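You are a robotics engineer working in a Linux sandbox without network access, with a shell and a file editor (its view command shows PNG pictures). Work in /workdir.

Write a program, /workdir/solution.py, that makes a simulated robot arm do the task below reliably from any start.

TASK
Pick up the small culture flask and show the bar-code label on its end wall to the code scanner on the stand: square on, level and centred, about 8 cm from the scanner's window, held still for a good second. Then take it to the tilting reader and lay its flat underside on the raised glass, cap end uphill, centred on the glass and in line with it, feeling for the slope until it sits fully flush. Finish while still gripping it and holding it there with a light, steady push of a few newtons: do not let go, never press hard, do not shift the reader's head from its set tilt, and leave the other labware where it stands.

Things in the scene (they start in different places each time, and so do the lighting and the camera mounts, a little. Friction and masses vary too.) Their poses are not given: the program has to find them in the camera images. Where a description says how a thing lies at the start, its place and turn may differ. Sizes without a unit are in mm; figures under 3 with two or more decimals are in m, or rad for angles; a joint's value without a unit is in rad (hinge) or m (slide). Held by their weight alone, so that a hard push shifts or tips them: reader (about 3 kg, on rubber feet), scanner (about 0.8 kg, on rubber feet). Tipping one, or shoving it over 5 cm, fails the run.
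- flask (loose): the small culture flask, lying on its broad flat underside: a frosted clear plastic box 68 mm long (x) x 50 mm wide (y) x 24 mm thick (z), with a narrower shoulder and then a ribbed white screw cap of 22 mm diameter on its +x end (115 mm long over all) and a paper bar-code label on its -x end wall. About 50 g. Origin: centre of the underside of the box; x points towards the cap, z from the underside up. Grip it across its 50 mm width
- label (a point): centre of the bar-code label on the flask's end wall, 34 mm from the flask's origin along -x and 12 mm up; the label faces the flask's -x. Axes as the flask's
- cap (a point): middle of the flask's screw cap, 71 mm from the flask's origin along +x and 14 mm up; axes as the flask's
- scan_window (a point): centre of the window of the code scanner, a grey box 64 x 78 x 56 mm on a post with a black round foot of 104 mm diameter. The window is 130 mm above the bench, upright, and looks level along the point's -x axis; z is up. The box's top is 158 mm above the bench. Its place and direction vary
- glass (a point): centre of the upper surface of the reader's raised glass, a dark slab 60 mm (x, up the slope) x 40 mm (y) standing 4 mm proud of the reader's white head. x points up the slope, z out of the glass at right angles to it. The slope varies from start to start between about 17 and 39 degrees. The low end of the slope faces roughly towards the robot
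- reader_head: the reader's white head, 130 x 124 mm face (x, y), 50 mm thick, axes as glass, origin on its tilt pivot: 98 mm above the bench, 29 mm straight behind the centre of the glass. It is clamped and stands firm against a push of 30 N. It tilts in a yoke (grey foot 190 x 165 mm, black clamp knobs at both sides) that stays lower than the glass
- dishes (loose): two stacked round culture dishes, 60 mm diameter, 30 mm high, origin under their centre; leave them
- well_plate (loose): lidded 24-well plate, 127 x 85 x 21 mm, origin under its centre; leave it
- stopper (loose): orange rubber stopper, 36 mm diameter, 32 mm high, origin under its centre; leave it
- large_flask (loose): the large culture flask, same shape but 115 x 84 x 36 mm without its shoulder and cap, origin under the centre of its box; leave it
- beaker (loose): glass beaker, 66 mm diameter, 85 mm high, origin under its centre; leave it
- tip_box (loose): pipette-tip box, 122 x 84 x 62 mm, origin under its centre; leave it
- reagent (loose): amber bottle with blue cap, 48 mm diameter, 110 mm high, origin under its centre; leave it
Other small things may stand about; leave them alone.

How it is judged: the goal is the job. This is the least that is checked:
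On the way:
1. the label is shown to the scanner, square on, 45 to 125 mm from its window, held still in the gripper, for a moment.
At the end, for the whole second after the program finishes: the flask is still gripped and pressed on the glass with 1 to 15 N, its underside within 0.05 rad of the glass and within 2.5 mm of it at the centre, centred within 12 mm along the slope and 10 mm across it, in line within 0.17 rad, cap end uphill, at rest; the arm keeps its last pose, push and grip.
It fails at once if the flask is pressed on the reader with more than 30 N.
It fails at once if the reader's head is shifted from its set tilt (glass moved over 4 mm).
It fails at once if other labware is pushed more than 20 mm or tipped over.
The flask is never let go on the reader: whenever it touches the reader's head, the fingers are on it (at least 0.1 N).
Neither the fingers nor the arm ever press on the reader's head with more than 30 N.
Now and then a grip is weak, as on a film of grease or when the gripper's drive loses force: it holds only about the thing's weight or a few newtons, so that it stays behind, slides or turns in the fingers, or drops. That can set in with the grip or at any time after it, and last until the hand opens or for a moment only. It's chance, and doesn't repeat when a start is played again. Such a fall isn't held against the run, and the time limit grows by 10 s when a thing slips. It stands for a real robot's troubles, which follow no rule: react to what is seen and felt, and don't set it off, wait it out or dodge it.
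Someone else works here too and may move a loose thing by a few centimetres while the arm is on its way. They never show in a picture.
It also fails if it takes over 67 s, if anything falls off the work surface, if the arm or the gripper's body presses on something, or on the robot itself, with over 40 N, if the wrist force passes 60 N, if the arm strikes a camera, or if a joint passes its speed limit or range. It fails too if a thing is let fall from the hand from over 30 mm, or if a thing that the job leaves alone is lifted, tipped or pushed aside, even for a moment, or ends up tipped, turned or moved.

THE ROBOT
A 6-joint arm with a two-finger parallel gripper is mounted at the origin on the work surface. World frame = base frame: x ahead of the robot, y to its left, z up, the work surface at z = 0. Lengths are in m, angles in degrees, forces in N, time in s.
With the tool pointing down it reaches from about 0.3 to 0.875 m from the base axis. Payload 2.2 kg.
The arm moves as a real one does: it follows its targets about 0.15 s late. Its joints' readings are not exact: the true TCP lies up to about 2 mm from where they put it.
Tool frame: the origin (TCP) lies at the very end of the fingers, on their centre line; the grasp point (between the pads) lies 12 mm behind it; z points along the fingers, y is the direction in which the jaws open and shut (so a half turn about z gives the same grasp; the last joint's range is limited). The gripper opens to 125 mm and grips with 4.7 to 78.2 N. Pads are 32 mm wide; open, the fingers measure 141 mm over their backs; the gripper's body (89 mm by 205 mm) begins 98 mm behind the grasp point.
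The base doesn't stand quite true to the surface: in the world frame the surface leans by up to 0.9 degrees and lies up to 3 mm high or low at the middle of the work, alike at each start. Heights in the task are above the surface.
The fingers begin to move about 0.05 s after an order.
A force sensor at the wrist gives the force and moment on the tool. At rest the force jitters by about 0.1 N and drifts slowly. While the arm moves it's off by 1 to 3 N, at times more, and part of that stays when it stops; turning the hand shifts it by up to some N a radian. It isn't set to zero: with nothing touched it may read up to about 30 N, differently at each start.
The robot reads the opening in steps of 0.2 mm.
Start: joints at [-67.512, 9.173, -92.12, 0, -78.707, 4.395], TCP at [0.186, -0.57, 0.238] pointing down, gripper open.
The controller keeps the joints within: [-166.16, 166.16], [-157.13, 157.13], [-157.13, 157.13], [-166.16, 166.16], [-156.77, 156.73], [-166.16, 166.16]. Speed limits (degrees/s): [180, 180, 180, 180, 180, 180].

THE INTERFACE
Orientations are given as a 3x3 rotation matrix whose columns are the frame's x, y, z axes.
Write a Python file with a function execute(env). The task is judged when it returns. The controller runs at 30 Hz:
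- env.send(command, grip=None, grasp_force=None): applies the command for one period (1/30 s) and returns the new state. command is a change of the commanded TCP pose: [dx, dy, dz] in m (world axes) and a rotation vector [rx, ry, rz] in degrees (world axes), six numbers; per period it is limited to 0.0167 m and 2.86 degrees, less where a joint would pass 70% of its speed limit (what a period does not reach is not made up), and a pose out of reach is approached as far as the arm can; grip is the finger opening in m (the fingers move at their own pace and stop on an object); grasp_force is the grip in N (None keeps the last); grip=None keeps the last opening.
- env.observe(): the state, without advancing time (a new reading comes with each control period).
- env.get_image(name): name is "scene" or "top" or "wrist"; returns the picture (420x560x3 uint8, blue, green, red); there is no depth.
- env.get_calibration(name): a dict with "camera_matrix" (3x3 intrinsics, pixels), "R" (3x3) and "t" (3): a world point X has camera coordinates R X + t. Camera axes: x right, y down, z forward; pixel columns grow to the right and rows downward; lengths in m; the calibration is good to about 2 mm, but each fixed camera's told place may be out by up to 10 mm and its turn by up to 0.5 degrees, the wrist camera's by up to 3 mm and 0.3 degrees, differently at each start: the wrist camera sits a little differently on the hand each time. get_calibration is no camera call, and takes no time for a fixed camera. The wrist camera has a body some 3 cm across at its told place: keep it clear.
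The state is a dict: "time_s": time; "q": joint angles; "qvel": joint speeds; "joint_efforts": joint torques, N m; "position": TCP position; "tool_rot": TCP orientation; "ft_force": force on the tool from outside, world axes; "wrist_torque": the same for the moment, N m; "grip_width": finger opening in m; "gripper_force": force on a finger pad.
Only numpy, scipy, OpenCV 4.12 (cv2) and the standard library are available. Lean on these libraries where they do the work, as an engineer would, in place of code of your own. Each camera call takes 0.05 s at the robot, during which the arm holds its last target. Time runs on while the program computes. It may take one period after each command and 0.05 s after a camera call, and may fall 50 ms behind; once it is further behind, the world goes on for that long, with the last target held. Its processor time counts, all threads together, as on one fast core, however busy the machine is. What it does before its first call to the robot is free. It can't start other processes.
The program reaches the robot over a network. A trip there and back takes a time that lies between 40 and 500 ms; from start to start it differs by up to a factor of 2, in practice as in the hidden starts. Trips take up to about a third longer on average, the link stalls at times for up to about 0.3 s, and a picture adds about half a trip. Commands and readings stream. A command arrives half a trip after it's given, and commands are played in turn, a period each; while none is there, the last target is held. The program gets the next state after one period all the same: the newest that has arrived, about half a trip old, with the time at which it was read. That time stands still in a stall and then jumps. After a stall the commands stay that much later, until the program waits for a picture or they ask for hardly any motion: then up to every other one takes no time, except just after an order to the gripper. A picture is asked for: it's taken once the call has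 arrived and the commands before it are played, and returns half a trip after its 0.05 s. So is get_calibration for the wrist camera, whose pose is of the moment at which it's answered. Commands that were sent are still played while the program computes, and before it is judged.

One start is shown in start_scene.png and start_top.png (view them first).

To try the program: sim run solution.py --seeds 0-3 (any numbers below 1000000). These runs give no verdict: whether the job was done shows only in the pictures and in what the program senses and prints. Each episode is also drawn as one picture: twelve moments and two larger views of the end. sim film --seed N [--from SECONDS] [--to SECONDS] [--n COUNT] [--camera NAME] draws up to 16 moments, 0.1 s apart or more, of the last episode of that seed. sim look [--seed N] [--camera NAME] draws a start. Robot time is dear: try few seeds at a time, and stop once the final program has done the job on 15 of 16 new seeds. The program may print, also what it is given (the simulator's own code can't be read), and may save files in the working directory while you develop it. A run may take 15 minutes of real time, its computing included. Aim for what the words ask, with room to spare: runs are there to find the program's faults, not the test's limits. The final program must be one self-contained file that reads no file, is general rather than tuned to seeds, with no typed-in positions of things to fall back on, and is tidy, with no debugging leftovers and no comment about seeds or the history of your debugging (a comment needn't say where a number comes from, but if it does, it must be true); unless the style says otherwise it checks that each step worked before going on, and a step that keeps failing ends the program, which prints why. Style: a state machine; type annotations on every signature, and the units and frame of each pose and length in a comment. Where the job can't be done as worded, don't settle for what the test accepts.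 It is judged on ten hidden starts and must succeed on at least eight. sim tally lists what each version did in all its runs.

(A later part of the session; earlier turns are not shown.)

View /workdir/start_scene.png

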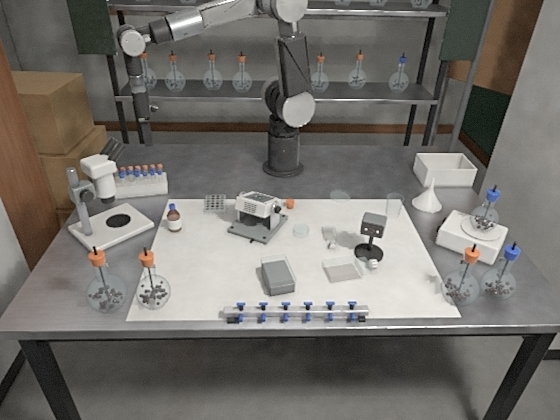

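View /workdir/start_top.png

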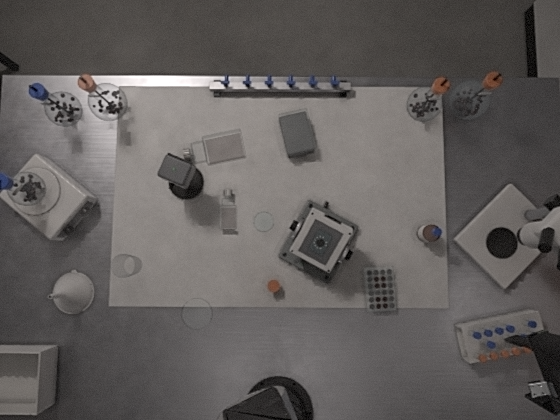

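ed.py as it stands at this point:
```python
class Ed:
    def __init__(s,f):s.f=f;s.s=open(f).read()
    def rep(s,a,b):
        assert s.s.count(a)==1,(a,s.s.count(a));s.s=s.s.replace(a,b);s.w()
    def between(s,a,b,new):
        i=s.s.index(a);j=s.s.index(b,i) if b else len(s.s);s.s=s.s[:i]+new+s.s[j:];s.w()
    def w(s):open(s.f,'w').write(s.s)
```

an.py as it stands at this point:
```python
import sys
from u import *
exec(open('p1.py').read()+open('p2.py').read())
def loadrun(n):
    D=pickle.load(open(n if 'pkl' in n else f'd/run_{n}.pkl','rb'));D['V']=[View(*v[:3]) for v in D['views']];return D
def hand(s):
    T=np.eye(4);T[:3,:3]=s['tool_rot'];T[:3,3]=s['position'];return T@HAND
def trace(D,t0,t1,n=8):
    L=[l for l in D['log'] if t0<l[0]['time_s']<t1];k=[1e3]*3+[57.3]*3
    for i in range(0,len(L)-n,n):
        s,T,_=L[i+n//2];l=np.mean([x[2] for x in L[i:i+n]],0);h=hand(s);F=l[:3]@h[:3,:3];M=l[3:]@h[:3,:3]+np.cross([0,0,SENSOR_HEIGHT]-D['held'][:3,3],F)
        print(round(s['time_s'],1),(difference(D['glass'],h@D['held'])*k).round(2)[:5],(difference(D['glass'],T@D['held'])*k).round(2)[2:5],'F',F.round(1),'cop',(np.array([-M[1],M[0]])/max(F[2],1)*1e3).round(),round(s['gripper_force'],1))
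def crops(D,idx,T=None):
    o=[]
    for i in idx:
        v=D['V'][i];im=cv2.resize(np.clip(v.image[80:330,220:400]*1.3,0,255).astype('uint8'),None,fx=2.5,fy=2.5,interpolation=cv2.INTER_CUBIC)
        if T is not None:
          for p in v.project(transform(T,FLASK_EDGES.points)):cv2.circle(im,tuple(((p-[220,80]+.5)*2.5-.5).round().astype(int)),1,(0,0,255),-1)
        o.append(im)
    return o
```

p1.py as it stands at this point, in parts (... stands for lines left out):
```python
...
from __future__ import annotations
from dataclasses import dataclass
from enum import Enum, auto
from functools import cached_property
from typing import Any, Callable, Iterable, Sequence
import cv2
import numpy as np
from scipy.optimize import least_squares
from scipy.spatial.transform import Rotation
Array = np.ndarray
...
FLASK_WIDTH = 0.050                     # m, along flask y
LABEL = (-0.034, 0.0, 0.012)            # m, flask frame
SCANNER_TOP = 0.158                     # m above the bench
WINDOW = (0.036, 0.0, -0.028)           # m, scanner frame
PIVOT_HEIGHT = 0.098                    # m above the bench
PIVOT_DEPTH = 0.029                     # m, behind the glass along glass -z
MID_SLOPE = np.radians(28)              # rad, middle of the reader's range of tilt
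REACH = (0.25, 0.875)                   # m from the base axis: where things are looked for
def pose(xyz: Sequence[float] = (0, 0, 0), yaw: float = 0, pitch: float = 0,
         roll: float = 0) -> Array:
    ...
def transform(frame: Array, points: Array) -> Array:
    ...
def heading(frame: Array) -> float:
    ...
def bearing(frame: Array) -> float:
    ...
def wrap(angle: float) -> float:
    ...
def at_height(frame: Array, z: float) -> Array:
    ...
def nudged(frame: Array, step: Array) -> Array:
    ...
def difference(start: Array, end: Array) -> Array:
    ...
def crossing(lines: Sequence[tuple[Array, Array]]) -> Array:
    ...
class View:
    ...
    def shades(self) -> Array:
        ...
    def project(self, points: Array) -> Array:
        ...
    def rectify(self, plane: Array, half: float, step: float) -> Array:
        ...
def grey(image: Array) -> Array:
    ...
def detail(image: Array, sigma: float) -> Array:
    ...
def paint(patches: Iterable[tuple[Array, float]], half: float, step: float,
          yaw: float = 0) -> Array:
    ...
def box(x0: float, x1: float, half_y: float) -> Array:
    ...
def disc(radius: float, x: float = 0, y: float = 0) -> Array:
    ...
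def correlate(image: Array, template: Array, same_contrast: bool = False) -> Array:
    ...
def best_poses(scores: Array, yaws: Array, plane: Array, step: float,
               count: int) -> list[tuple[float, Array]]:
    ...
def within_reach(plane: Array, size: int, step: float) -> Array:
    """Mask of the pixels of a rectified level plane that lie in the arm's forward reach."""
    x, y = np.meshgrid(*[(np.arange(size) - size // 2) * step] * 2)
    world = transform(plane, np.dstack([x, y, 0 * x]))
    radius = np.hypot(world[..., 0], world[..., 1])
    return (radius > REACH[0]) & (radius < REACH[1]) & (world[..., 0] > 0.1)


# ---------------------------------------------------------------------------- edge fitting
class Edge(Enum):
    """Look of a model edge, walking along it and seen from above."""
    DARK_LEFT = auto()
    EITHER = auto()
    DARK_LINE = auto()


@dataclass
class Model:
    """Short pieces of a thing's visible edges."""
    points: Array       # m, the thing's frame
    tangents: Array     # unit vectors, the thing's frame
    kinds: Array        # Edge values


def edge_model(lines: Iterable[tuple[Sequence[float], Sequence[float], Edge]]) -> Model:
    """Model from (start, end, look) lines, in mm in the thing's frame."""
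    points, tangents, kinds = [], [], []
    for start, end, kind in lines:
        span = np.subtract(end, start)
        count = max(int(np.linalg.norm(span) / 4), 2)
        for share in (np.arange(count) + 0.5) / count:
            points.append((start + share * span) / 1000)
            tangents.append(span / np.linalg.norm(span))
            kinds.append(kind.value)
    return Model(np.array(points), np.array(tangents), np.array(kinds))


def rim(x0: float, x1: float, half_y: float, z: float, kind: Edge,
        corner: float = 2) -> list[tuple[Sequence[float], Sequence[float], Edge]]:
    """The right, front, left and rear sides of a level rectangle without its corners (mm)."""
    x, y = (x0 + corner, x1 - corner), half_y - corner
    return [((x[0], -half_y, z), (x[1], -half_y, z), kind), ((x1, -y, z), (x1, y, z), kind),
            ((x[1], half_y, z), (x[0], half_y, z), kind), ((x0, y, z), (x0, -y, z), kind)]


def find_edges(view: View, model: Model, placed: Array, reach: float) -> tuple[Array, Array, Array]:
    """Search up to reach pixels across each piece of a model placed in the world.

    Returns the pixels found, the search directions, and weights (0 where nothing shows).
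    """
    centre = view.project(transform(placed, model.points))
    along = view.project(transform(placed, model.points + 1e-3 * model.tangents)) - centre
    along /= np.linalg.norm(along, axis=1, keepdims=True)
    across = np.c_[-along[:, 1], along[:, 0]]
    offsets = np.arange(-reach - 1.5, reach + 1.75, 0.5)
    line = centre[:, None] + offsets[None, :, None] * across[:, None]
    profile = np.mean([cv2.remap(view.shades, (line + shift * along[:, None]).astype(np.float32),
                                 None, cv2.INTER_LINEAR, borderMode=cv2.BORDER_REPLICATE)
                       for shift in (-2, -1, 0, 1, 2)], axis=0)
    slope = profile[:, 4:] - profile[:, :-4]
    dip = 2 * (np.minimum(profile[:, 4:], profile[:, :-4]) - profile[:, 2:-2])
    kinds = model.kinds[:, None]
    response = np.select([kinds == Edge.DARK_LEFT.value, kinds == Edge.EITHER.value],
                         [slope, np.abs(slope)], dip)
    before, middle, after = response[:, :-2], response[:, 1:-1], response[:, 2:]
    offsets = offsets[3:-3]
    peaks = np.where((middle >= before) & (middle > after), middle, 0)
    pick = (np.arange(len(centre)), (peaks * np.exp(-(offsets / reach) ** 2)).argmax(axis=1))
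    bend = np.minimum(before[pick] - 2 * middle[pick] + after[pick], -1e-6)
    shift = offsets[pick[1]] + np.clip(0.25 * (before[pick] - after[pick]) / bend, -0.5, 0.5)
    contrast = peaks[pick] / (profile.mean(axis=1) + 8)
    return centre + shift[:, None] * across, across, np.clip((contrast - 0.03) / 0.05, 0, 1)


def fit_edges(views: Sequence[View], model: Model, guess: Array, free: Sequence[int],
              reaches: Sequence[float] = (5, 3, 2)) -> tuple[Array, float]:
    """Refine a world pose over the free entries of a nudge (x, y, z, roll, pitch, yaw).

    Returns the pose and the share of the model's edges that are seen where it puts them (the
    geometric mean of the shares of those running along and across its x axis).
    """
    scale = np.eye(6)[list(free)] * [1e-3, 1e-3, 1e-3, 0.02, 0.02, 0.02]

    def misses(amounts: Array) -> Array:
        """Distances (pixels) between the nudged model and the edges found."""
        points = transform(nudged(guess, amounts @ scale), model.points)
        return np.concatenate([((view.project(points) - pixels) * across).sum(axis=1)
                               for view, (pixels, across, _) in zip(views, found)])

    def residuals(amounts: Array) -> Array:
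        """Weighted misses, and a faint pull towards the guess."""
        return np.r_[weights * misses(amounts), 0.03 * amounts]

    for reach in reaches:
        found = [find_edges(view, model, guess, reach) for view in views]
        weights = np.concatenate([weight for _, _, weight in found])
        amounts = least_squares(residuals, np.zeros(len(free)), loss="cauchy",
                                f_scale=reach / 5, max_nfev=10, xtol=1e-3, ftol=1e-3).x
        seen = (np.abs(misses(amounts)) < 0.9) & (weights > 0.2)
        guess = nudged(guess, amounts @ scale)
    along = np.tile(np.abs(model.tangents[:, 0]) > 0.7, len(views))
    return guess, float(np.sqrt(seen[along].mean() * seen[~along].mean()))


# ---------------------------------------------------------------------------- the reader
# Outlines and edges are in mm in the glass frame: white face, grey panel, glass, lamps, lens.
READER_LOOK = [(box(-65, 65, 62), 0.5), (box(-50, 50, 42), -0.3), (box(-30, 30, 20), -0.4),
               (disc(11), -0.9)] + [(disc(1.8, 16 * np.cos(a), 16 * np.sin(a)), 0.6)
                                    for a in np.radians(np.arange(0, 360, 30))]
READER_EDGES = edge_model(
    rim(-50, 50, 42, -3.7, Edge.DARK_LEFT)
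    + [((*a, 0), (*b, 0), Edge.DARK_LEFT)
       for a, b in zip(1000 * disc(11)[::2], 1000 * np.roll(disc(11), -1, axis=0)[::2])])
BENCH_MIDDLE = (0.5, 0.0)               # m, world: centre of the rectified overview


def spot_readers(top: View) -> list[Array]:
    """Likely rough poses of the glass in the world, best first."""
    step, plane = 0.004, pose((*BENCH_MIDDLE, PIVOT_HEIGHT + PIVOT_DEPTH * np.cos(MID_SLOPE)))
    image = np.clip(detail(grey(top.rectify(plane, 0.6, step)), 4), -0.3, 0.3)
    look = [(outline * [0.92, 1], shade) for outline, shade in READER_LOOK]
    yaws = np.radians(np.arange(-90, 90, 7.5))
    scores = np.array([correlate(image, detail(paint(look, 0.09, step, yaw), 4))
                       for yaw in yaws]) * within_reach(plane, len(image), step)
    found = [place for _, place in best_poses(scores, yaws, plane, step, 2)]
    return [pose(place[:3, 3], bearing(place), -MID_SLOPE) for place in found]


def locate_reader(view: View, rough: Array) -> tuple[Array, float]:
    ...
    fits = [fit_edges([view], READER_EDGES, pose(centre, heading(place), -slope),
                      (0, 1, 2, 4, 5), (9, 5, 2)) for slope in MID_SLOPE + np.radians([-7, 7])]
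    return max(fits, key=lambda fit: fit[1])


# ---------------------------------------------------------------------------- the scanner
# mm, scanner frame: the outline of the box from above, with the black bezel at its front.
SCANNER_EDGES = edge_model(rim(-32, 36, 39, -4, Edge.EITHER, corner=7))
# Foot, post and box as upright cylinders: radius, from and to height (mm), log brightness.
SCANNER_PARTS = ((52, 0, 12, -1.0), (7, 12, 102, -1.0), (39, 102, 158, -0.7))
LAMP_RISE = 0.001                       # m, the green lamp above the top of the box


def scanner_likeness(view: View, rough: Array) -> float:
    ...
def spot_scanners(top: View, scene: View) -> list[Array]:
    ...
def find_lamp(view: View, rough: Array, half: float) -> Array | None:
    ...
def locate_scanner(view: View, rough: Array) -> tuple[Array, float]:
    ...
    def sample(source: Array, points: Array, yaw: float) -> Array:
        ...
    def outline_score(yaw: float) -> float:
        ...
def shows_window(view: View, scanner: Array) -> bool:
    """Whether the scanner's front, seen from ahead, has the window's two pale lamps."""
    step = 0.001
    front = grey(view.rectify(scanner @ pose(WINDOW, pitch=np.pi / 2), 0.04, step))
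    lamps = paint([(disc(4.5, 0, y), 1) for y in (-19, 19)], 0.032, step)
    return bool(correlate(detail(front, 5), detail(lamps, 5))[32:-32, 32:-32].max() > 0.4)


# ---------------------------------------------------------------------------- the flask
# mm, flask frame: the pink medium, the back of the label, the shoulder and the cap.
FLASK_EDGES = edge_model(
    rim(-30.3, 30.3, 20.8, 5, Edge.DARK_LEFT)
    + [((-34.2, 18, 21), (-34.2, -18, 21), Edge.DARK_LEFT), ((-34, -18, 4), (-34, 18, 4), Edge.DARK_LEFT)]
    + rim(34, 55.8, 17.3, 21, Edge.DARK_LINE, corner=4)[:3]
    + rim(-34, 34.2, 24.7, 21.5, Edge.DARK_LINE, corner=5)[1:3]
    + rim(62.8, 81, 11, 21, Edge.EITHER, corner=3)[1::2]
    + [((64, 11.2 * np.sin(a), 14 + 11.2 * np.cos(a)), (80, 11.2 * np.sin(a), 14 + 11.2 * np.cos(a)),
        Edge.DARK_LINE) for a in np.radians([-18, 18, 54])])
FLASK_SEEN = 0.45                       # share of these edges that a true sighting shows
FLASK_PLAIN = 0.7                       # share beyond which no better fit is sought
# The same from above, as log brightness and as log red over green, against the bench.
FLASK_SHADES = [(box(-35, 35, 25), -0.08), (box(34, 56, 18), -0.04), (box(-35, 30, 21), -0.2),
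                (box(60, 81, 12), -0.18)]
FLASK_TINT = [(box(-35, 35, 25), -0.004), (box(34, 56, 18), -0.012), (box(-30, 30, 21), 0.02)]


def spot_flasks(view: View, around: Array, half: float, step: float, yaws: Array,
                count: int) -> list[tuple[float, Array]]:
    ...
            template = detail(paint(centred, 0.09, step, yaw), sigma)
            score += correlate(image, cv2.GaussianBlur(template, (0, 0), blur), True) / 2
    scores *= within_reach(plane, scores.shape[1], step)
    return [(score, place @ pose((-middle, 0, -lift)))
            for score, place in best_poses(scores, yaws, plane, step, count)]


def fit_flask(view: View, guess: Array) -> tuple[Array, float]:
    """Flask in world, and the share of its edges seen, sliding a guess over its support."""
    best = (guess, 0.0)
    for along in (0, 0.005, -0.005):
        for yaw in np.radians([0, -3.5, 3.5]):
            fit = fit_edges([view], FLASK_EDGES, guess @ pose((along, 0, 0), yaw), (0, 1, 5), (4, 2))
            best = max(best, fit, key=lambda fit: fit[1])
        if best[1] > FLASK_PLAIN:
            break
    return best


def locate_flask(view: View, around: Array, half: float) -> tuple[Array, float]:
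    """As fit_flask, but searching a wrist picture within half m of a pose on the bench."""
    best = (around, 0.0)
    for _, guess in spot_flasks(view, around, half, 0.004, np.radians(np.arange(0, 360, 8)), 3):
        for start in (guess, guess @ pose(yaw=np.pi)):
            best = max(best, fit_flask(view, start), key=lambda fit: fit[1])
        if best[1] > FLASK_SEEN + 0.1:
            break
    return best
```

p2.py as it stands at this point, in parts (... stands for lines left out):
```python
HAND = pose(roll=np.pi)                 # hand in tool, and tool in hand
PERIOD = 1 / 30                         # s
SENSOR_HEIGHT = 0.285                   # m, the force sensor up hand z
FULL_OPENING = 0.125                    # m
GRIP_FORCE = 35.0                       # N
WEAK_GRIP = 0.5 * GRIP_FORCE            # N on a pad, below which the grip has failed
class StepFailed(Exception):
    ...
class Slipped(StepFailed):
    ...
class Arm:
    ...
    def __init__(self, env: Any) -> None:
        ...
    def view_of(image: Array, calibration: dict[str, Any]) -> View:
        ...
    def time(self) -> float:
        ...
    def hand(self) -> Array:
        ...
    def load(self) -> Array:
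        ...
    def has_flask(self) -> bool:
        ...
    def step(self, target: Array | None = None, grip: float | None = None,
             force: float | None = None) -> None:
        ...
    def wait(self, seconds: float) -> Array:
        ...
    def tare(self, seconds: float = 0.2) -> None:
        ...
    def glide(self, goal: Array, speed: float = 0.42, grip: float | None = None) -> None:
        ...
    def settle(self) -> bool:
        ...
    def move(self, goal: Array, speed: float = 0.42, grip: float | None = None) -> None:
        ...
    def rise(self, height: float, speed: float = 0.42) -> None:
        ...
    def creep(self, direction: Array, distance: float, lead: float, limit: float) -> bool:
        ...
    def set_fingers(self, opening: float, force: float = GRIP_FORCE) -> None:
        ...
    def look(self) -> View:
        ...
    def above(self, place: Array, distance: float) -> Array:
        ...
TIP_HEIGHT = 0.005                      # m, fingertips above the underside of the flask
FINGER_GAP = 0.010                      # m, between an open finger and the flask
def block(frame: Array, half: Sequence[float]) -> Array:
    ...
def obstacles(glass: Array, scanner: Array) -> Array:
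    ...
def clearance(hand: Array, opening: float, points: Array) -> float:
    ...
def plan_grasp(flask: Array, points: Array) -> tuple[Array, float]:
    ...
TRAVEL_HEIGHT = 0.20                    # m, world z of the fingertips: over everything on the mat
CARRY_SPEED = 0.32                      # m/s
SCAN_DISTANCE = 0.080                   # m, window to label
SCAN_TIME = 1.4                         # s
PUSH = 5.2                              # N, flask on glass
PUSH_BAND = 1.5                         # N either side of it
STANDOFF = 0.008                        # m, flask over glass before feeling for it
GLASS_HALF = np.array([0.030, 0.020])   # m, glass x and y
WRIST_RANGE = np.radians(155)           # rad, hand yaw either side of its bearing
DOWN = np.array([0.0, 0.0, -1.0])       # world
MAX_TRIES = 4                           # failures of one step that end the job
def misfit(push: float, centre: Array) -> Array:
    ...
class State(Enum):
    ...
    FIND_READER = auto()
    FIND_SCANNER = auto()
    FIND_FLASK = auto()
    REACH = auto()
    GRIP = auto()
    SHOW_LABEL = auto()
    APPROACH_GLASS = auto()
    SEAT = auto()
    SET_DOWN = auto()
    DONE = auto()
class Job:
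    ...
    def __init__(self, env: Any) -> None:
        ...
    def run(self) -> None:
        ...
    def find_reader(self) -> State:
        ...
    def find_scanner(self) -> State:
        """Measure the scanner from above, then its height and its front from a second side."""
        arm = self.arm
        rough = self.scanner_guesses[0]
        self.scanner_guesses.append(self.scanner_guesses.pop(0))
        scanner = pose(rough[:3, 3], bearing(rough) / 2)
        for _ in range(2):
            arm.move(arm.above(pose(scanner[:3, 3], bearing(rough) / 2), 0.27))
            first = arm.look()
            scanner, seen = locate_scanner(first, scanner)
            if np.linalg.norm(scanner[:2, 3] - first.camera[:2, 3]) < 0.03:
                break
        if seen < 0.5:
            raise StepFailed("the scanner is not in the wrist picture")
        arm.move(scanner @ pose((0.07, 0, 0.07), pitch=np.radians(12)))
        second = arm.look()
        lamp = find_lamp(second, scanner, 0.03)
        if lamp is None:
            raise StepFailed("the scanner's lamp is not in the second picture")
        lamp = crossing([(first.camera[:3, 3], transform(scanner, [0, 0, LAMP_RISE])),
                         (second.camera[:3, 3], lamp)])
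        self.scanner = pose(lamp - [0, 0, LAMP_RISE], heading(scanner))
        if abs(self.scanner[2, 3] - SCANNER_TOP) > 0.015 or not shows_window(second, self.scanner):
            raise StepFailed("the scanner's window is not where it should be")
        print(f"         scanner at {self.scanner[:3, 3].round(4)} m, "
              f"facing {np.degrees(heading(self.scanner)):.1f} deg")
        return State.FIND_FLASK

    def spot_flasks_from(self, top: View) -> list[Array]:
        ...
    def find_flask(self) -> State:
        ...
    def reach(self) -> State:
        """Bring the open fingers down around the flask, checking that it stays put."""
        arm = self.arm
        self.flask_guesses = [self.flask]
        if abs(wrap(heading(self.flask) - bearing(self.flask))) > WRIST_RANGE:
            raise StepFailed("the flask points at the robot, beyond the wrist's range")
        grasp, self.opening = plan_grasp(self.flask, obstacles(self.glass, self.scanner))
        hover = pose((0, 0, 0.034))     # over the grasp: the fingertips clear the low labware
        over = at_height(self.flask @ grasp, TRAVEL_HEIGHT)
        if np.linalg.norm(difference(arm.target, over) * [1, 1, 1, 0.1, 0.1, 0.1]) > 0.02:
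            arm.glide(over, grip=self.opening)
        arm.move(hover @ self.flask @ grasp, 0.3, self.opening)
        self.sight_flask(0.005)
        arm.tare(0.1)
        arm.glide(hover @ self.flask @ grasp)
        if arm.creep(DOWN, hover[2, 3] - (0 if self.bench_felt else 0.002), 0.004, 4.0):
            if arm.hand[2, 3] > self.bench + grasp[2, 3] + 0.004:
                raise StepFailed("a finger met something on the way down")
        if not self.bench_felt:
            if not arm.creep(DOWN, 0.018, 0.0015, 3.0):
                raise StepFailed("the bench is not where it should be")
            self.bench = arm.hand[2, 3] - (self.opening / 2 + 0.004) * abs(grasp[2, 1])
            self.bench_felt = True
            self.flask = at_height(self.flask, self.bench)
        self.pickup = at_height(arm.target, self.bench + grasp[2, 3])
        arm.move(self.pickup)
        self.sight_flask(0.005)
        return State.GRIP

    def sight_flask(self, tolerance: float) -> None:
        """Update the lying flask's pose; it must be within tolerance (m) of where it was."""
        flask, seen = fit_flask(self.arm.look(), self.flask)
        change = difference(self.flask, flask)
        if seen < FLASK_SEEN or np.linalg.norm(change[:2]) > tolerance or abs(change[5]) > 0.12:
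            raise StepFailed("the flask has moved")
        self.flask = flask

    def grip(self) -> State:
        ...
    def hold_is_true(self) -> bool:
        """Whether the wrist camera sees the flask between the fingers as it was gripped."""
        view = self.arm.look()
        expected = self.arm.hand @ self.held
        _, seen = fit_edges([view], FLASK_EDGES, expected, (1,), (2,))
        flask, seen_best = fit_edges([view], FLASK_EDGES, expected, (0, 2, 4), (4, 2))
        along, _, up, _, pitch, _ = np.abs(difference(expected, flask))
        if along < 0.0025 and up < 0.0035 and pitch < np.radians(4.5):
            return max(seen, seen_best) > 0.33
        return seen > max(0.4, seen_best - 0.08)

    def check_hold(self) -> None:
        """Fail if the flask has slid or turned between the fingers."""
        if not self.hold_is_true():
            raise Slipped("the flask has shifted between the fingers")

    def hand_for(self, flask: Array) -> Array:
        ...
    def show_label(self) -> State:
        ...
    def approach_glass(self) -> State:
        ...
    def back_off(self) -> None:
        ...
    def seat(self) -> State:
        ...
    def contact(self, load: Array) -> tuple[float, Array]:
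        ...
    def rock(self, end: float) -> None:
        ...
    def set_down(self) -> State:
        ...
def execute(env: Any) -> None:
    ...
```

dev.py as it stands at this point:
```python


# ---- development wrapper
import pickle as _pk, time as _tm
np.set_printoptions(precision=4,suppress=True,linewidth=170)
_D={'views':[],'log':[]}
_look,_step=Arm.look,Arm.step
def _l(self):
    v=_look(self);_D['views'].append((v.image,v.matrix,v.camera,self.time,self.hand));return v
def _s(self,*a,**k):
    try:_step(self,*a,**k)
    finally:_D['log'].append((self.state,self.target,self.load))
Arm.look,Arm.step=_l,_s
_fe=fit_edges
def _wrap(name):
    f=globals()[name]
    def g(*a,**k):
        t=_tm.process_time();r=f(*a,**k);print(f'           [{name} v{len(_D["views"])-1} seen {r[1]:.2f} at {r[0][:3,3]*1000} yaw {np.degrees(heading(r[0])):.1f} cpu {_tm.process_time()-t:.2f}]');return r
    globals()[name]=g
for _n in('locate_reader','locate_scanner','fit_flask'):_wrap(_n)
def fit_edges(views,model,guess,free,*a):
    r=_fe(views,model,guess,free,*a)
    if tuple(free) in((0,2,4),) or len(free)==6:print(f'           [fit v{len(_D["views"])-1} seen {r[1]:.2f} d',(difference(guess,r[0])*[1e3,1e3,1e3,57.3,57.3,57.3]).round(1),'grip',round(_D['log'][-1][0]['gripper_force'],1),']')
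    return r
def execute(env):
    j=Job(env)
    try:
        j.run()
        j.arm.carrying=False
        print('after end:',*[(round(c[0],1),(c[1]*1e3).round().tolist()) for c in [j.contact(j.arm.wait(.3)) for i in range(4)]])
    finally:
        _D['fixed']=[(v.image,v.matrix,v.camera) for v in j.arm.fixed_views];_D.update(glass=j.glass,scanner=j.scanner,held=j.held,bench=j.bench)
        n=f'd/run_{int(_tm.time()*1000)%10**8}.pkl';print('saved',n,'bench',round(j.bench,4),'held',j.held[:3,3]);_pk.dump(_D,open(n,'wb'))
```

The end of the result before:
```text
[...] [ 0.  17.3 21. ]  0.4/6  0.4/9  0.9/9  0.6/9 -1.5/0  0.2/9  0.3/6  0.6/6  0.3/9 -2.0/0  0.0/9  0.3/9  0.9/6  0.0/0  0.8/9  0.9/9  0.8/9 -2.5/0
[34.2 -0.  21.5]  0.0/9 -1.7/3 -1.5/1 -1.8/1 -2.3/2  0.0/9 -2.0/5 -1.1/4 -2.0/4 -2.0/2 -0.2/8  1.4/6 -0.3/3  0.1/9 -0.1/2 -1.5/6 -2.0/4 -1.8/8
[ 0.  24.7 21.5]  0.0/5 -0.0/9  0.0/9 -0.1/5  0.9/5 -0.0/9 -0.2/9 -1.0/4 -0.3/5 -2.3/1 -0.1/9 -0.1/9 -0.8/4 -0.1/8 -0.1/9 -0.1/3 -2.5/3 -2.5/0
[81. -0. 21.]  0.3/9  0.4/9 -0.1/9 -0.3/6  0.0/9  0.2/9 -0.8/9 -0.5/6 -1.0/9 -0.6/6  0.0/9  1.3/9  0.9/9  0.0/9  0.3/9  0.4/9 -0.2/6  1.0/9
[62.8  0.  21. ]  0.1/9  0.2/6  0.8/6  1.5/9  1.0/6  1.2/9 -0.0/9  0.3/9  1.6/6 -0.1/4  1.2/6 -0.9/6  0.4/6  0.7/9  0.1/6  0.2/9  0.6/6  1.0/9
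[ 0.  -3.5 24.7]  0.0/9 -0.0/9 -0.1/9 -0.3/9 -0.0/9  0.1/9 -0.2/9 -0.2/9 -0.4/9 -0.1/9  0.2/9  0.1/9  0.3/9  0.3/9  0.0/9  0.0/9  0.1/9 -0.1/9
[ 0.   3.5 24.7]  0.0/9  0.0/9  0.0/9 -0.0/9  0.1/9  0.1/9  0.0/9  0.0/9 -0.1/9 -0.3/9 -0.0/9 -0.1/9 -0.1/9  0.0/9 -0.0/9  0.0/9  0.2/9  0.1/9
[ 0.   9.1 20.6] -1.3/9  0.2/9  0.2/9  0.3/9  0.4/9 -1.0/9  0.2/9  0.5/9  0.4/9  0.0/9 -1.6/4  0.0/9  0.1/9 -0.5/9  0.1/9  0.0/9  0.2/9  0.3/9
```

```bash
cd /workdir; python3 - <<'E'
from ed import Ed
e=Ed('p1.py')
e.rep("    kinds: Array        # Edge values\n","    kinds: Array        # Edge values\n    groups: Array       # numbers of the groups of edges, each of which must show\n")
e.between("def edge_model","def find_edges",'''Line = tuple[Sequence[float], Sequence[float], Edge]    # start and end (mm, the thing's frame), look


def edge_model(*groups: Iterable[Line]) -> Model:
    """Model from groups of lines."""
    pieces = []
    for number, lines in enumerate(groups):
        for start, end, kind in lines:
            span = np.subtract(end, start)
            count = max(int(np.linalg.norm(span) / 4), 2)
            pieces += [((start + share * span) / 1000, span / np.linalg.norm(span), kind.value, number)
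                       for share in (np.arange(count) + 0.5) / count]
    return Model(*map(np.array, zip(*pieces)))


def lengthwise(x0: float, x1: float, y: float, z: float, kind: Edge) -> Line:
    """A line along x (mm), running so that the side nearer y = 0 is on its left."""
    return ((x0, y, z), (x1, y, z), kind) if y < 0 else ((x1, y, z), (x0, y, z), kind)


def crosswise(x: float, half_y: float, z: float, kind: Edge) -> Line:
    """A line along y (mm), with -x on its left; a negative half_y puts +x on its left."""
    return (x, -half_y, z), (x, half_y, z), kind


''')
e.rep('''puts them (the
    geometric mean of the shares of those running along and across its x axis).''','''puts them (the
    geometric mean over its groups).''')
e.between("    along = np.tile(","\n\n\n# ----",'''    groups = np.tile(model.groups, len(views))
    shares = np.bincount(groups, seen) / np.bincount(groups)
    return guess, float(shares.prod() ** (1 / len(shares)))''')
e.between("READER_EDGES =","BENCH_MIDDLE",'''READER_EDGES = edge_model(
    [lengthwise(-48, 48, y, -3.7, Edge.DARK_LEFT) for y in (-42, 42)],
    [crosswise(50 * side, 40 * side, -3.7, Edge.DARK_LEFT) for side in (-1, 1)],
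    [((*start, 0), (*end, 0), Edge.DARK_LEFT) for start, end in 1000 * disc(11).reshape(-1, 2, 2)])
''')
e.rep("edge_model(rim(-32, 36, 39, -4, Edge.EITHER, corner=7))","""edge_model([lengthwise(-25, 29, y, -4, Edge.EITHER) for y in (-39, 39)]
                           + [crosswise(x, 32, -4, Edge.EITHER) for x in (-32, 36)])""")
e.between("# mm, flask frame: the pink","FLASK_SEEN",'''# mm, flask frame: sides of the medium, the shoulder and the box; ends of the medium, the label,
# the shoulder and the cap; ribs of the cap.
FLASK_EDGES = edge_model(
    [lengthwise(-28, 28, y, 5, Edge.DARK_LEFT) for y in (-20.9, 20.9)]
    + [lengthwise(38, 52, y, 21, Edge.DARK_LINE) for y in (-17.1, 17.6)]
    + [lengthwise(-29, 29, 24.7, 21.5, Edge.DARK_LINE)],
    [crosswise(30.3 * side, 19 * side, 5, Edge.DARK_LEFT) for side in (-1, 1)]
    + [crosswise(-34.2, -18, 21, Edge.DARK_LEFT), crosswise(-33.7, 18, 4, Edge.DARK_LEFT),
       crosswise(55.3, 13, 21, Edge.DARK_LINE)]
    + [crosswise(x, 8, 21, Edge.EITHER) for x in (62.6, 81.1)],
    [lengthwise(64, 80, y, z, Edge.DARK_LINE) for y, z in ((-3.5, 24.7), (3.5, 24.7), (9.2, 20.6))])
''')
e.rep("FLASK_PLAIN = 0.7                       # share beyond which no better fit is sought\n","")
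e.between("def fit_flask",None,'''def fit_flask(view: View, guess: Array, turn: float = 0.03) -> tuple[Array, float]:
    """Flask in world, and the share of its edges seen, sliding a guess over its support.

    The guess may be out by some mm, and by about turn (rad) in yaw.
    """
    def best_from(starts: Iterable[Array]) -> tuple[Array, float]:
        """The best of the fits from several world poses."""
        return max((fit_edges([view], FLASK_EDGES, start, (0, 1, 5), (4, 2)) for start in starts),
                   key=lambda fit: fit[1])

    yaws = np.linspace(-turn, turn, 2 * round(turn / 0.05) + 1)
    aligned, _ = best_from(guess @ pose(yaw=yaw) for yaw in yaws)
    return best_from(aligned @ pose((x, 0, 0)) for x in (0, 0.004, -0.004, 0.008, -0.008))


def locate_flask(view: View, around: Array, half: float) -> tuple[Array, float]:
    """As fit_flask, but searching a wrist picture within half m of a pose on the bench."""
    found = spot_flasks(view, around, half, 0.004, np.radians(np.arange(0, 360, 8)), 3)
    return max((fit_flask(view, guess, 0.2) for score, guess in found if score > found[0][0] - 0.15),
               key=lambda fit: fit[1])
''')
e=Ed('p2.py')
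e.between("    def sight_flask","    def grip(",'''    def sight_flask(self) -> None:
        """Update the lying flask's pose, which must still suit the planned grasp."""
        flask, seen = fit_flask(self.arm.look(), self.flask)
        if seen < FLASK_SEEN or np.any(np.abs(difference(self.flask, flask)[[0, 1, 5]])
                                       > (0.009, 0.005, 0.1)):
            raise StepFailed("the flask has moved")
        self.flask = flask

''')
e.s=e.s.replace("self.sight_flask(0.005)","self.sight_flask()");e.w()
E
cat > t9.py <<'E'
from an import *
import time
M=FLASK_EDGES
for n,iv,f in (('19175576',5,(.5162,.1245,-38.5)),('19175831',4,(.6099,-.0072,-59.1)),('19097845',4,(.6245,.1137,-54)),('18888961',4,(.547,.077,12.6))):
    D=loadrun(n);t=time.process_time();g,q=locate_flask(D['V'][iv],pose((f[0]+.02,f[1],0)),.14);print(n,g[:2,3],np.degrees(heading(g)),q,time.process_time()-t)
    print(locate_reader(D['V'][0],D['glass'])[1],locate_scanner(D['V'][iv-2],D['scanner'])[1])
    for i in (0,1,2,3):
        v=D['V'][iv+i];T,q=fit_flask(v,g);print(' ',i,T[:2,3],round(q,2),'moved',[round(fit_flask(v,T@pose((x,y,0)))[1],2) for x,y in((-.02,0),(.02,0),(0,.015),(.03,0),(.01,.006))],'flip',round(fit_flask(v,T@pose(yaw=np.pi))[1],2))
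    if n=='19097845':continue
    for i in range(iv+4,len(D['V'])):
        o=[]
        for d in ([0]*6,[.005,0,0,0,0,0],[.012,0,0,0,0,0],[0,0,.005,0,0,0],[0,0,-.009,0,0,0],[0,0,0,0,.12,0],[0,0,0,0,-.12,0],[0,0,0,0,.35,0]):
            E=nudged(D['views'][i][4]@D['held'],np.array(d,float));v=D['V'][i]
            class J:held=np.eye(4);arm=type('A',(),dict(look=lambda s:v,hand=E))()
            o.append((int(Job.hold_is_true(J)),round(fit_edges([v],M,E,(1,),(2,))[1],2),round(fit_edges([v],M,E,(0,2,4),(4,2))[1],2)))
        print(i,*o)
E
python3 t9.py
```

```text
19175576 [0.5161 0.1242] -38.54168253573295 0.6631762013160653 0.528292676
1.0 0.8793103448275862
  0 [0.5161 0.1242] 0.66 moved [0.31, 0.5, 0.0, 0.0, 0.53] flip 0.0
  1 [0.5163 0.1245] 0.89 moved [0.48, 0.39, 0.23, 0.0, 0.39] flip 0.33
  2 [0.5162 0.125 ] 0.78 moved [0.33, 0.33, 0.25, 0.0, 0.26] flip 0.49
  3 [0.5175 0.1266] 0.66 moved [0.27, 0.32, 0.25, 0.0, 0.2] flip 0.53
9 (1, 0.82, 0.87) (1, 0.0, 0.45) (1, 0.32, 0.34) (0, 0.36, 0.87) (0, 0.0, 0.47) (0, 0.0, 0.88) (0, 0.33, 0.89) (0, 0.0, 0.55)
10 (1, 0.85, 0.86) (1, 0.27, 0.44) (0, 0.29, 0.21) (0, 0.54, 0.89) (0, 0.0, 0.38) (0, 0.0, 0.87) (0, 0.36, 0.86) (0, 0.0, 0.63)
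11 (1, 0.57, 0.62) (0, 0.0, 0.0) (0, 0.22, 0.0) (0, 0.4, 0.64) (0, 0.0, 0.4) (0, 0.0, 0.62) (0, 0.16, 0.61) (0, 0.0, 0.0)
12 (1, 0.49, 0.49) (0, 0.0, 0.24) (0, 0.15, 0.0) (0, 0.28, 0.5) (0, 0.16, 0.38) (0, 0.19, 0.5) (0, 0.24, 0.37) (0, 0.0, 0.0)
13 (1, 0.57, 0.63) (0, 0.0, 0.0) (0, 0.23, 0.0) (0, 0.39, 0.63) (0, 0.0, 0.42) (0, 0.0, 0.63) (0, 0.21, 0.62) (0, 0.0, 0.0)
14 (1, 0.45, 0.53) (0, 0.0, 0.22) (0, 0.15, 0.0) (0, 0.36, 0.53) (0, 0.0, 0.37) (0, 0.0, 0.55) (0, 0.23, 0.55) (0, 0.0, 0.0)
15 (1, 0.43, 0.52) (0, 0.0, 0.17) (0, 0.14, 0.0) (0, 0.27, 0.43) (0, 0.13, 0.33) (0, 0.17, 0.52) (0, 0.24, 0.52) (0, 0.0, 0.0)
16 (1, 0.43, 0.44) (0, 0.0, 0.0) (0, 0.14, 0.0) (0, 0.35, 0.42) (0, 0.13, 0.5) (0, 0.17, 0.51) (0, 0.31, 0.44) (0, 0.0, 0.0)
19175831 [ 0.6095 -0.0077] -59.12635862875177 0.8135915637683611 0.5663638910000017
1.0 0.5689655172413793
  0 [ 0.6095 -0.0077] 0.81 moved [0.34, 0.34, 0.22, 0.0, 0.35] flip 0.0
  1 [ 0.6098 -0.0072] 0.88 moved [0.51, 0.48, 0.26, 0.0, 0.38] flip 0.29
  2 [ 0.6102 -0.0069] 0.87 moved [0.35, 0.31, 0.35, 0.0, 0.17] flip 0.31
  3 [ 0.6096 -0.0074] 0.76 moved [0.3, 0.0, 0.22, 0.0, 0.22] flip 0.41
8 (1, 0.71, 0.87) (1, 0.23, 0.47) (0, 0.15, 0.33) (0, 0.36, 0.89) (0, 0.0, 0.89) (0, 0.0, 0.87) (0, 0.42, 0.89) (0, 0.0, 0.89)
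9 (1, 0.59, 0.91) (1, 0.39, 0.49) (1, 0.24, 0.36) (1, 0.41, 0.67) (0, 0.0, 0.91) (0, 0.0, 0.91) (0, 0.39, 0.91) (0, 0.0, 0.63)
10 (1, 0.63, 0.63) (0, 0.18, 0.46) (0, 0.26, 0.0) (0, 0.23, 0.65) (0, 0.2, 0.47) (0, 0.39, 0.63) (0, 0.25, 0.63) (0, 0.0, 0.46)
11 (1, 0.48, 0.48) (0, 0.14, 0.29) (0, 0.18, 0.2) (0, 0.22, 0.25) (0, 0.17, 0.33) (0, 0.32, 0.44) (0, 0.27, 0.44) (0, 0.0, 0.38)
12 (1, 0.61, 0.61) (0, 0.17, 0.45) (0, 0.24, 0.24) (0, 0.23, 0.61) (0, 0.2, 0.45) (0, 0.35, 0.61) (0, 0.25, 0.58) (0, 0.0, 0.47)
13 (1, 0.49, 0.49) (0, 0.0, 0.33) (0, 0.2, 0.0) (0, 0.25, 0.3) (0, 0.17, 0.33) (0, 0.31, 0.46) (0, 0.29, 0.44) (0, 0.0, 0.38)
14 (1, 0.39, 0.38) (0, 0.17, 0.28) (0, 0.17, 0.18) (0, 0.21, 0.2) (0, 0.13, 0.35) (0, 0.27, 0.38) (0, 0.26, 0.37) (0, 0.16, 0.37)
19097845 [0.6248 0.1133] -53.95454926591815 0.7113786608980126 0.569338351999999
1.0 0.8103448275862069
  0 [0.6248 0.1133] 0.71 moved [0.46, 0.61, 0.0, 0.0, 0.38] flip 0.0
  1 [0.6238 0.1146] 0.76 moved [0.43, 0.27, 0.2, 0.0, 0.27] flip 0.27
  2 [0.6243 0.1139] 0.63 moved [0.37, 0.2, 0.25, 0.0, 0.24] flip 0.48
  3 [0.6245 0.1141] 0.61 moved [0.27, 0.2, 0.24, 0.0, 0.29] flip 0.39
18888961 [0.547  0.0768] 12.539873010167991 0.7547842314287575 0.5892687720000005
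1.0 0.6206896551724138
  0 [0.547  0.0768] 0.75 moved [0.32, 0.67, 0.24, 0.0, 0.43] flip 0.0
  1 [0.547  0.0768] 0.82 moved [0.43, 0.32, 0.22, 0.0, 0.27] flip 0.0
  2 [0.5473 0.0768] 0.74 moved [0.32, 0.33, 0.32, 0.0, 0.3] flip 0.42
  3 [0.5471 0.0765] 0.64 moved [0.25, 0.2, 0.28, 0.0, 0.33] flip 0.44
8 (1, 0.89, 0.89) (1, 0.0, 0.46) (0, 0.31, 0.31) (0, 0.44, 0.89) (0, 0.0, 0.86) (0, 0.0, 0.89) (0, 0.24, 0.89) (0, 0.0, 0.0)
9 (1, 0.84, 0.84) (1, 0.0, 0.47) (0, 0.3, 0.3) (0, 0.51, 0.85) (0, 0.0, 0.85) (0, 0.0, 0.85) (0, 0.34, 0.84) (0, 0.0, 0.0)
10 (1, 0.45, 0.45) (0, 0.0, 0.45) (0, 0.11, 0.0) (0, 0.32, 0.44) (0, 0.0, 0.48) (0, 0.0, 0.44) (0, 0.13, 0.45) (0, 0.0, 0.0)
```

```bash
cd /workdir; python3 - <<'E'
from ed import Ed
e=Ed('p2.py')
e.between("        _, seen = fit_edges([view], FLASK_EDGES, expected","    def check_hold",'''        _, seen = fit_edges([view], FLASK_EDGES, expected, (1,), (2,))
        flask, seen_best = max((fit_edges([view], FLASK_EDGES, expected @ pose((x, 0, 0)), (0, 2, 4), (4, 2))
                                for x in (0, 0.005, -0.005, 0.01, -0.01)), key=lambda fit: fit[1])
        along, _, up, _, pitch, _ = np.abs(difference(expected, flask))
        if along < 0.0025 and up < 0.0035 and pitch < np.radians(4.5):
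            return max(seen, seen_best) > 0.3
        return seen > max(0.3, seen_best - 0.15)

''')
e.rep('''        if seen < 0.5:
            raise StepFailed("the scanner''','''        if seen < 0.35:
            raise StepFailed("the scanner''')
e=Ed('dev.py')
e.rep("if tuple(free) in((0,2,4),) or","if tuple(free) in((1,),) or")
e.rep("def execute",'''_hit=Job.hold_is_true
def _h(self):
    r=_hit(self)
    if not r:print('           [hold false]')
    return r
Job.hold_is_true=_h
def execute''')
E
python3 t9.py | grep -E '^[0-9]+ \(' | sed -E 's/\(([01]), [0-9.]+, [0-9.]+\)/\1/g' | tr '\n' '|'; echo
cat p1.py p2.py dev.py > t.py; sim run t.py --seeds 2-5
```

```text
9 1 0 0 0 0 0 0 0|10 1 0 0 0 0 0 0 0|11 1 0 0 0 0 0 0 0|12 1 0 0 0 0 0 0 0|13 1 0 0 0 0 0 0 0|14 1 0 0 0 0 0 0 0|15 1 0 0 0 0 0 0 0|16 1 0 0 1 0 0 1 0|8 1 0 0 0 0 0 0 0|9 1 0 0 1 0 0 0 0|10 1 0 0 0 0 0 0 0|11 1 0 0 0 0 1 0 0|12 1 0 0 0 0 0 0 0|13 1 0 0 0 0 0 0 0|14 1 0 0 0 0 0 0 0|8 1 0 0 0 0 0 0 0|9 1 0 0 0 0 0 0 0|10 1 0 0 1 0 0 0 0|
seed 2: stopped at 67.00 s: out of time (67.0 s, 0.92 s of it while the program computed)
  peaks (forces smoothed over 0.04 s; joint_speed as a share of its limit): {'wrist_N': 9.12, 'joint_speed': 0.51}; upsets: ['flask was moved 19 mm at 13.4 s']
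  printed:
      0.6 s  FIND_READER
               [locate_reader v0 seen 1.00 at [ 595.9701 -340.7787  124.4858] yaw -41.2 cpu 0.22]
               [fit v1 seen 0.73 d [-0.5  1.2 -0.9 -0.6  0.2 -0. ] grip 0.0 ]
             glass at [ 0.5968 -0.3398  0.1234] m, slope 29.6 deg
      6.5 s  FIND_SCANNER
               [locate_scanner v2 seen 0.78 at [547.6091 407.471  158.    ] yaw -32.2 cpu 0.06]
             scanner at [0.5481 0.4085 0.1608] m, facing -32.2 deg
     11.6 s  FIND_FLASK
               [fit_flask v4 seen 0.83 at [609.4179  -7.6742   0.    ] yaw -59.1 cpu 0.27]
     14.0 s  REACH
               [fit_flask v5 seen 0.87 at [609.9409  -7.1264   0.    ] yaw -59.2 cpu 0.13]
               [fit_flask v6 seen 0.90 at [610.543  -7.347   1.121] yaw -59.1 cpu 0.12]
     22.1 s  GRIP
               [fit_flask v7 seen 0.80 at [609.9678  -7.6736   1.1256] yaw -59.3 cpu 0.14]
               [fit v8 seen 0.79 d [-0.  -0.1  0.  -0.   0.  -0. ] grip 35.0 ]
     24.1 s  SHOW_LABEL
               [fit v9 seen 0.68 d [ 0.  -0.1 -0.  -0.  -0.  -0. ] grip 35.0 ]
     29.4 s  APPROACH_GLASS
               [fit v10 seen 0.66 d [-0.  -0.2  0.   0.   0.   0. ] grip 35.0 ]
     34.7 s  SEAT
               [fit v11 seen 0.47 d [ 0.  -0.2  0.  -0.  -0.  -0. ] grip 35.0 ]
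     51.5 s  SEAT failed: the flask will not lie flush
     51.5 s  APPROACH_GLASS
               [fit v12 seen 0.64 d [ 0.  -0.2 -0.   0.  -0.  -0. ] grip 35.0 ]
     54.0 s  SEAT
    saved d/run_19607511.pkl bench 0.0011 held [ 0.0005 -0.0003 -0.005 ]
seed 3: ran (44.93 s, 0.86 s of it while the program computed)
  peaks (forces smoothed over 0.04 s; joint_speed as a share of its limit): {'wrist_N': 8.06, 'joint_speed': 0.41}; upsets: ['flask was moved 25 mm at 6.8 s']
  printed:
      0.4 s  FIND_READER
               [locate_reader v0 seen 1.00 at [ 594.546  -332.0951  128.1986] yaw -31.4 cpu 0.20]
               [fit v1 seen 1.00 d [-0.4  0.3 -0.9 -0.9  0.3  0.1] grip 0.0 ]
             glass at [ 0.5946 -0.3318  0.1272] m, slope 18.3 deg
      5.6 s  FIND_SCANNER
               [locate_scanner v2 seen 0.84 at [538.0244 399.1583 158.    ] yaw -18.9 cpu 0.04]
             scanner at [0.5381 0.3992 0.1596] m, facing -18.9 deg
     10.4 s  FIND_FLASK
               [fit_flask v4 seen 0.75 at [624.7698 113.3286   0.    ] yaw -53.9 cpu 0.19]
     12.4 s  REACH
               [fit_flask v5 seen 0.79 at [624.3101 113.9305   0.    ] yaw -54.0 cpu 0.14]
               [fit_flask v6 seen 0.80 at [624.4984 113.8632   0.9405] yaw -54.0 cpu 0.13]
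     19.9 s  GRIP
               [fit_flask v7 seen 0.72 at [624.5764 113.8766   0.9438] yaw -54.1 cpu 0.14]
               [fit v8 seen 0.88 d [ 0.  -0.1  0.   0.  -0.   0. ] grip 35.0 ]
     21.6 s  SHOW_LABEL
               [fit v9 seen 0.76 d [ 0. -0.  0.  0.  0.  0.] grip 35.0 ]
     26.2 s  APPROACH_GLASS
               [fit v10 seen 0.58 d [-0.  0.  0. -0. -0. -0.] grip 35.0 ]
     31.5 s  SEAT
               [fit v11 seen 0.38 d [ 0.  -0.1  0.   0.   0.   0. ] grip 35.0 ]
             push 6.7 N at [10.2 -6.6] mm, felt tilt [ 0.4 -0.7] deg off the seen one
     42.3 s  DONE
    after end: (6.7, [13.0, -4.0]) (6.7, [11.0, -4.0]) (6.7, [11.0, -5.0]) (6.6, [12.0, -4.0])
    saved d/run_19566336.pkl bench 0.0009 held [ 0.0003  0.0001 -0.005 ]
seed 4: stopped at 67.00 s: out of time (67.0 s, 1.62 s of it while the program computed)
  peaks (forces smoothed over 0.04 s; joint_speed as a share of its limit): {'wrist_N': 10.99, 'joint_speed': 0.67}
  printed:
      0.4 s  FIND_READER
               [locate_reader v0 seen 1.00 at [ 561.93   -150.7835  121.942 ] yaw -40.9 cpu 0.27]
               [fit v1 seen 0.90 d [ 1.6  0.6  2.6  0.4 -0.9 -0. ] grip 0.0 ]
             glass at [ 0.5625 -0.1504  0.125 ] m, slope 30.7 deg
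      7.9 s  FIND_SCANNER
               [locate_scanner v2 seen 0.71 at [533.6097 375.4558 158.    ] yaw -14.7 cpu 0.04]
             scanner at [0.5337 0.3758 0.1566] m, facing -14.7 deg
     11.7 s  FIND_FLASK
               [fit_flask v4 seen 0.00 at [743.673  278.5201   0.    ] yaw 177.6 cpu 0.31]
               [fit_flask v4 seen 0.00 at [754.3282 214.2087   0.    ] yaw 177.9 cpu 0.30]
               [fit_flask v4 seen 0.00 at [777.1946 370.9346   0.    ] yaw -145.4 cpu 0.28]
               [fit_flask v4 seen 0.00 at [743.673  278.5201   0.    ] yaw 177.6 cpu 0.23]
               [fit_flask v4 seen 0.00 at [754.3282 214.2087   0.    ] yaw 177.9 cpu 0.31]
               [fit_flask v4 seen 0.00 at [777.1946 370.9346   0.    ] yaw -145.4 cpu 0.27]
     13.2 s  FIND_FLASK failed: the flask is not in the wrist picture
     13.2 s  FIND_FLASK
               [fit_flask v5 seen 0.52 at [449.8349 147.9203   0.    ] yaw -49.6 cpu 0.25]
     15.9 s  REACH
               [fit_flask v6 seen 0.83 at [447.5933 150.8512   0.    ] yaw -49.7 cpu 0.12]
               [fit_flask v7 seen 0.57 at [448.0966 151.0542   2.1879] yaw -49.7 cpu 0.11]
     22.7 s  GRIP
               [fit_flask v8 seen 0.50 at [448.1619 151.0677   2.191 ] yaw -49.8 cpu 0.13]
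               [fit v9 seen 0.55 d [ 0. -0.  0. -0.  0. -0.] grip 35.0 ]
     24.5 s  SHOW_LABEL
               [fit v10 seen 0.55 d [ 0.  -0.1  0.  -0.   0.   0. ] grip 35.0 ]
     29.4 s  APPROACH_GLASS
               [fit v11 seen 0.28 d [ 0.  0.  0.  0.  0. -0.] grip 35.0 ]
               [hold false]
     33.7 s  APPROACH_GLASS failed: the flask has shifted between the fingers
     33.7 s  SET_DOWN
               [fit v12 seen 0.60 d [-0.  -0.1  0.   0.   0.   0. ] grip 35.0 ]
               [fit_flask v13 seen 0.60 at [447.9144 150.8995   2.1879] yaw -49.6 cpu 0.13]
     41.1 s  GRIP
               [fit_flask v14 seen 0.54 at [448.0085 150.954    2.1919] yaw -49.6 cpu 0.13]
               [fit v15 seen 0.58 d [-0.  0.  0.  0. -0.  0.] grip 35.0 ]
     43.0 s  APPROACH_GLASS
               [fit v16 seen 0.31 d [ 0.   0.1  0.  -0.   0.  -0. ] grip 35.0 ]
     46.4 s  SEAT
               [fit v17 seen 0.20 d [ 0.   0.1 -0.  -0.  -0.  -0. ] grip 35.0 ]
               [hold false]
     61.3 s  SEAT failed: the flask has shifted between the fingers
     61.3 s  SET_DOWN
               [fit v18 seen 0.57 d [ 0.  -0.1  0.   0.   0.  -0. ] grip 35.0 ]
    saved d/run_19620167.pkl bench 0.0022 held [ 0.0005  0.0004 -0.0048]
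seed 5: ran (32.73 s, 0.82 s of it while the program computed)
  peaks (forces smoothed over 0.04 s; joint_speed as a share of its limit): {'wrist_N': 8.43, 'joint_speed': 0.53}
  printed:
      0.5 s  FIND_READER
               [locate_reader v0 seen 1.00 at [ 512.0126 -151.5847  126.1119] yaw -37.3 cpu 0.27]
               [fit v1 seen 1.00 d [ 0.  -0.2  0.1 -0.1 -0.1  0. ] grip 0.0 ]
             glass at [ 0.5119 -0.1517  0.1262] m, slope 17.9 deg
      6.2 s  FIND_SCANNER
               [locate_scanner v2 seen 0.66 at [580.5835 309.988  158.    ] yaw -38.6 cpu 0.04]
             scanner at [0.5804 0.3096 0.1579] m, facing -38.6 deg
     10.2 s  FIND_FLASK
               [fit_flask v4 seen 0.88 at [605.4481 -30.0498   0.    ] yaw -39.7 cpu 0.28]
               [fit_flask v4 seen 0.14 at [606.8313 111.2732   0.    ] yaw -7.8 cpu 0.24]
     12.3 s  REACH
               [fit_flask v5 seen 0.72 at [605.8061 -29.2832   0.    ] yaw -39.8 cpu 0.11]
               [fit_flask v6 seen 0.71 at [606.7427 -29.1006   0.8563] yaw -40.0 cpu 0.13]
     19.6 s  GRIP
               [fit_flask v7 seen 0.35 at [617.0469 -18.2464   4.9663] yaw -42.6 cpu 0.17]
     20.9 s  GRIP failed: the flask sits badly between the fingers
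     20.9 s  SET_DOWN
               [fit_flask v8 seen 0.77 at [616.6462 -18.1325   0.8563] yaw -40.1 cpu 0.10]
     22.6 s  GRIP
               [fit_flask v9 seen 0.37 at [617.1707 -18.2262   4.9504] yaw -42.7 cpu 0.10]
     24.0 s  GRIP failed: the flask sits badly between the fingers
     24.0 s  SET_DOWN
               [fit_flask v10 seen 0.79 at [616.6303 -18.1377   0.8563] yaw -40.1 cpu 0.12]
     25.7 s  GRIP
               [fit_flask v11 seen 0.37 at [617.0208 -18.1911   4.9635] yaw -42.6 cpu 0.17]
     27.0 s  GRIP failed: the flask sits badly between the fingers
     27.0 s  SET_DOWN
               [fit_flask v12 seen 0.77 at [616.654  -18.1224   0.8563] yaw -40.1 cpu 0.10]
     28.8 s  GRIP
               [fit_flask v13 seen 0.37 at [617.0615 -18.1311   4.9512] yaw -42.7 cpu 0.15]
     30.1 s  GRIP failed: the flask sits badly between the fingers
    Giving up: GRIP keeps failing (the flask sits badly between the fingers).
    after end: (-0.1, [23.0, 27.0]) (0.0, [17.0, 22.0]) (0.0, [24.0, 19.0]) (-0.1, [21.0, 23.0])
    saved d/run_19548901.pkl bench 0.0009 held [ 0.0016  0.0021 -0.0077]
seed 2 drawn, picture: /workdir/pics/film_10_2.png
seed 3 drawn, picture: /workdir/pics/film_10_3.png
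seed 4 drawn, picture: /workdir/pics/film_10_4.png
seed 5 drawn, picture: /workdir/pics/film_10_5.png
4 run
```

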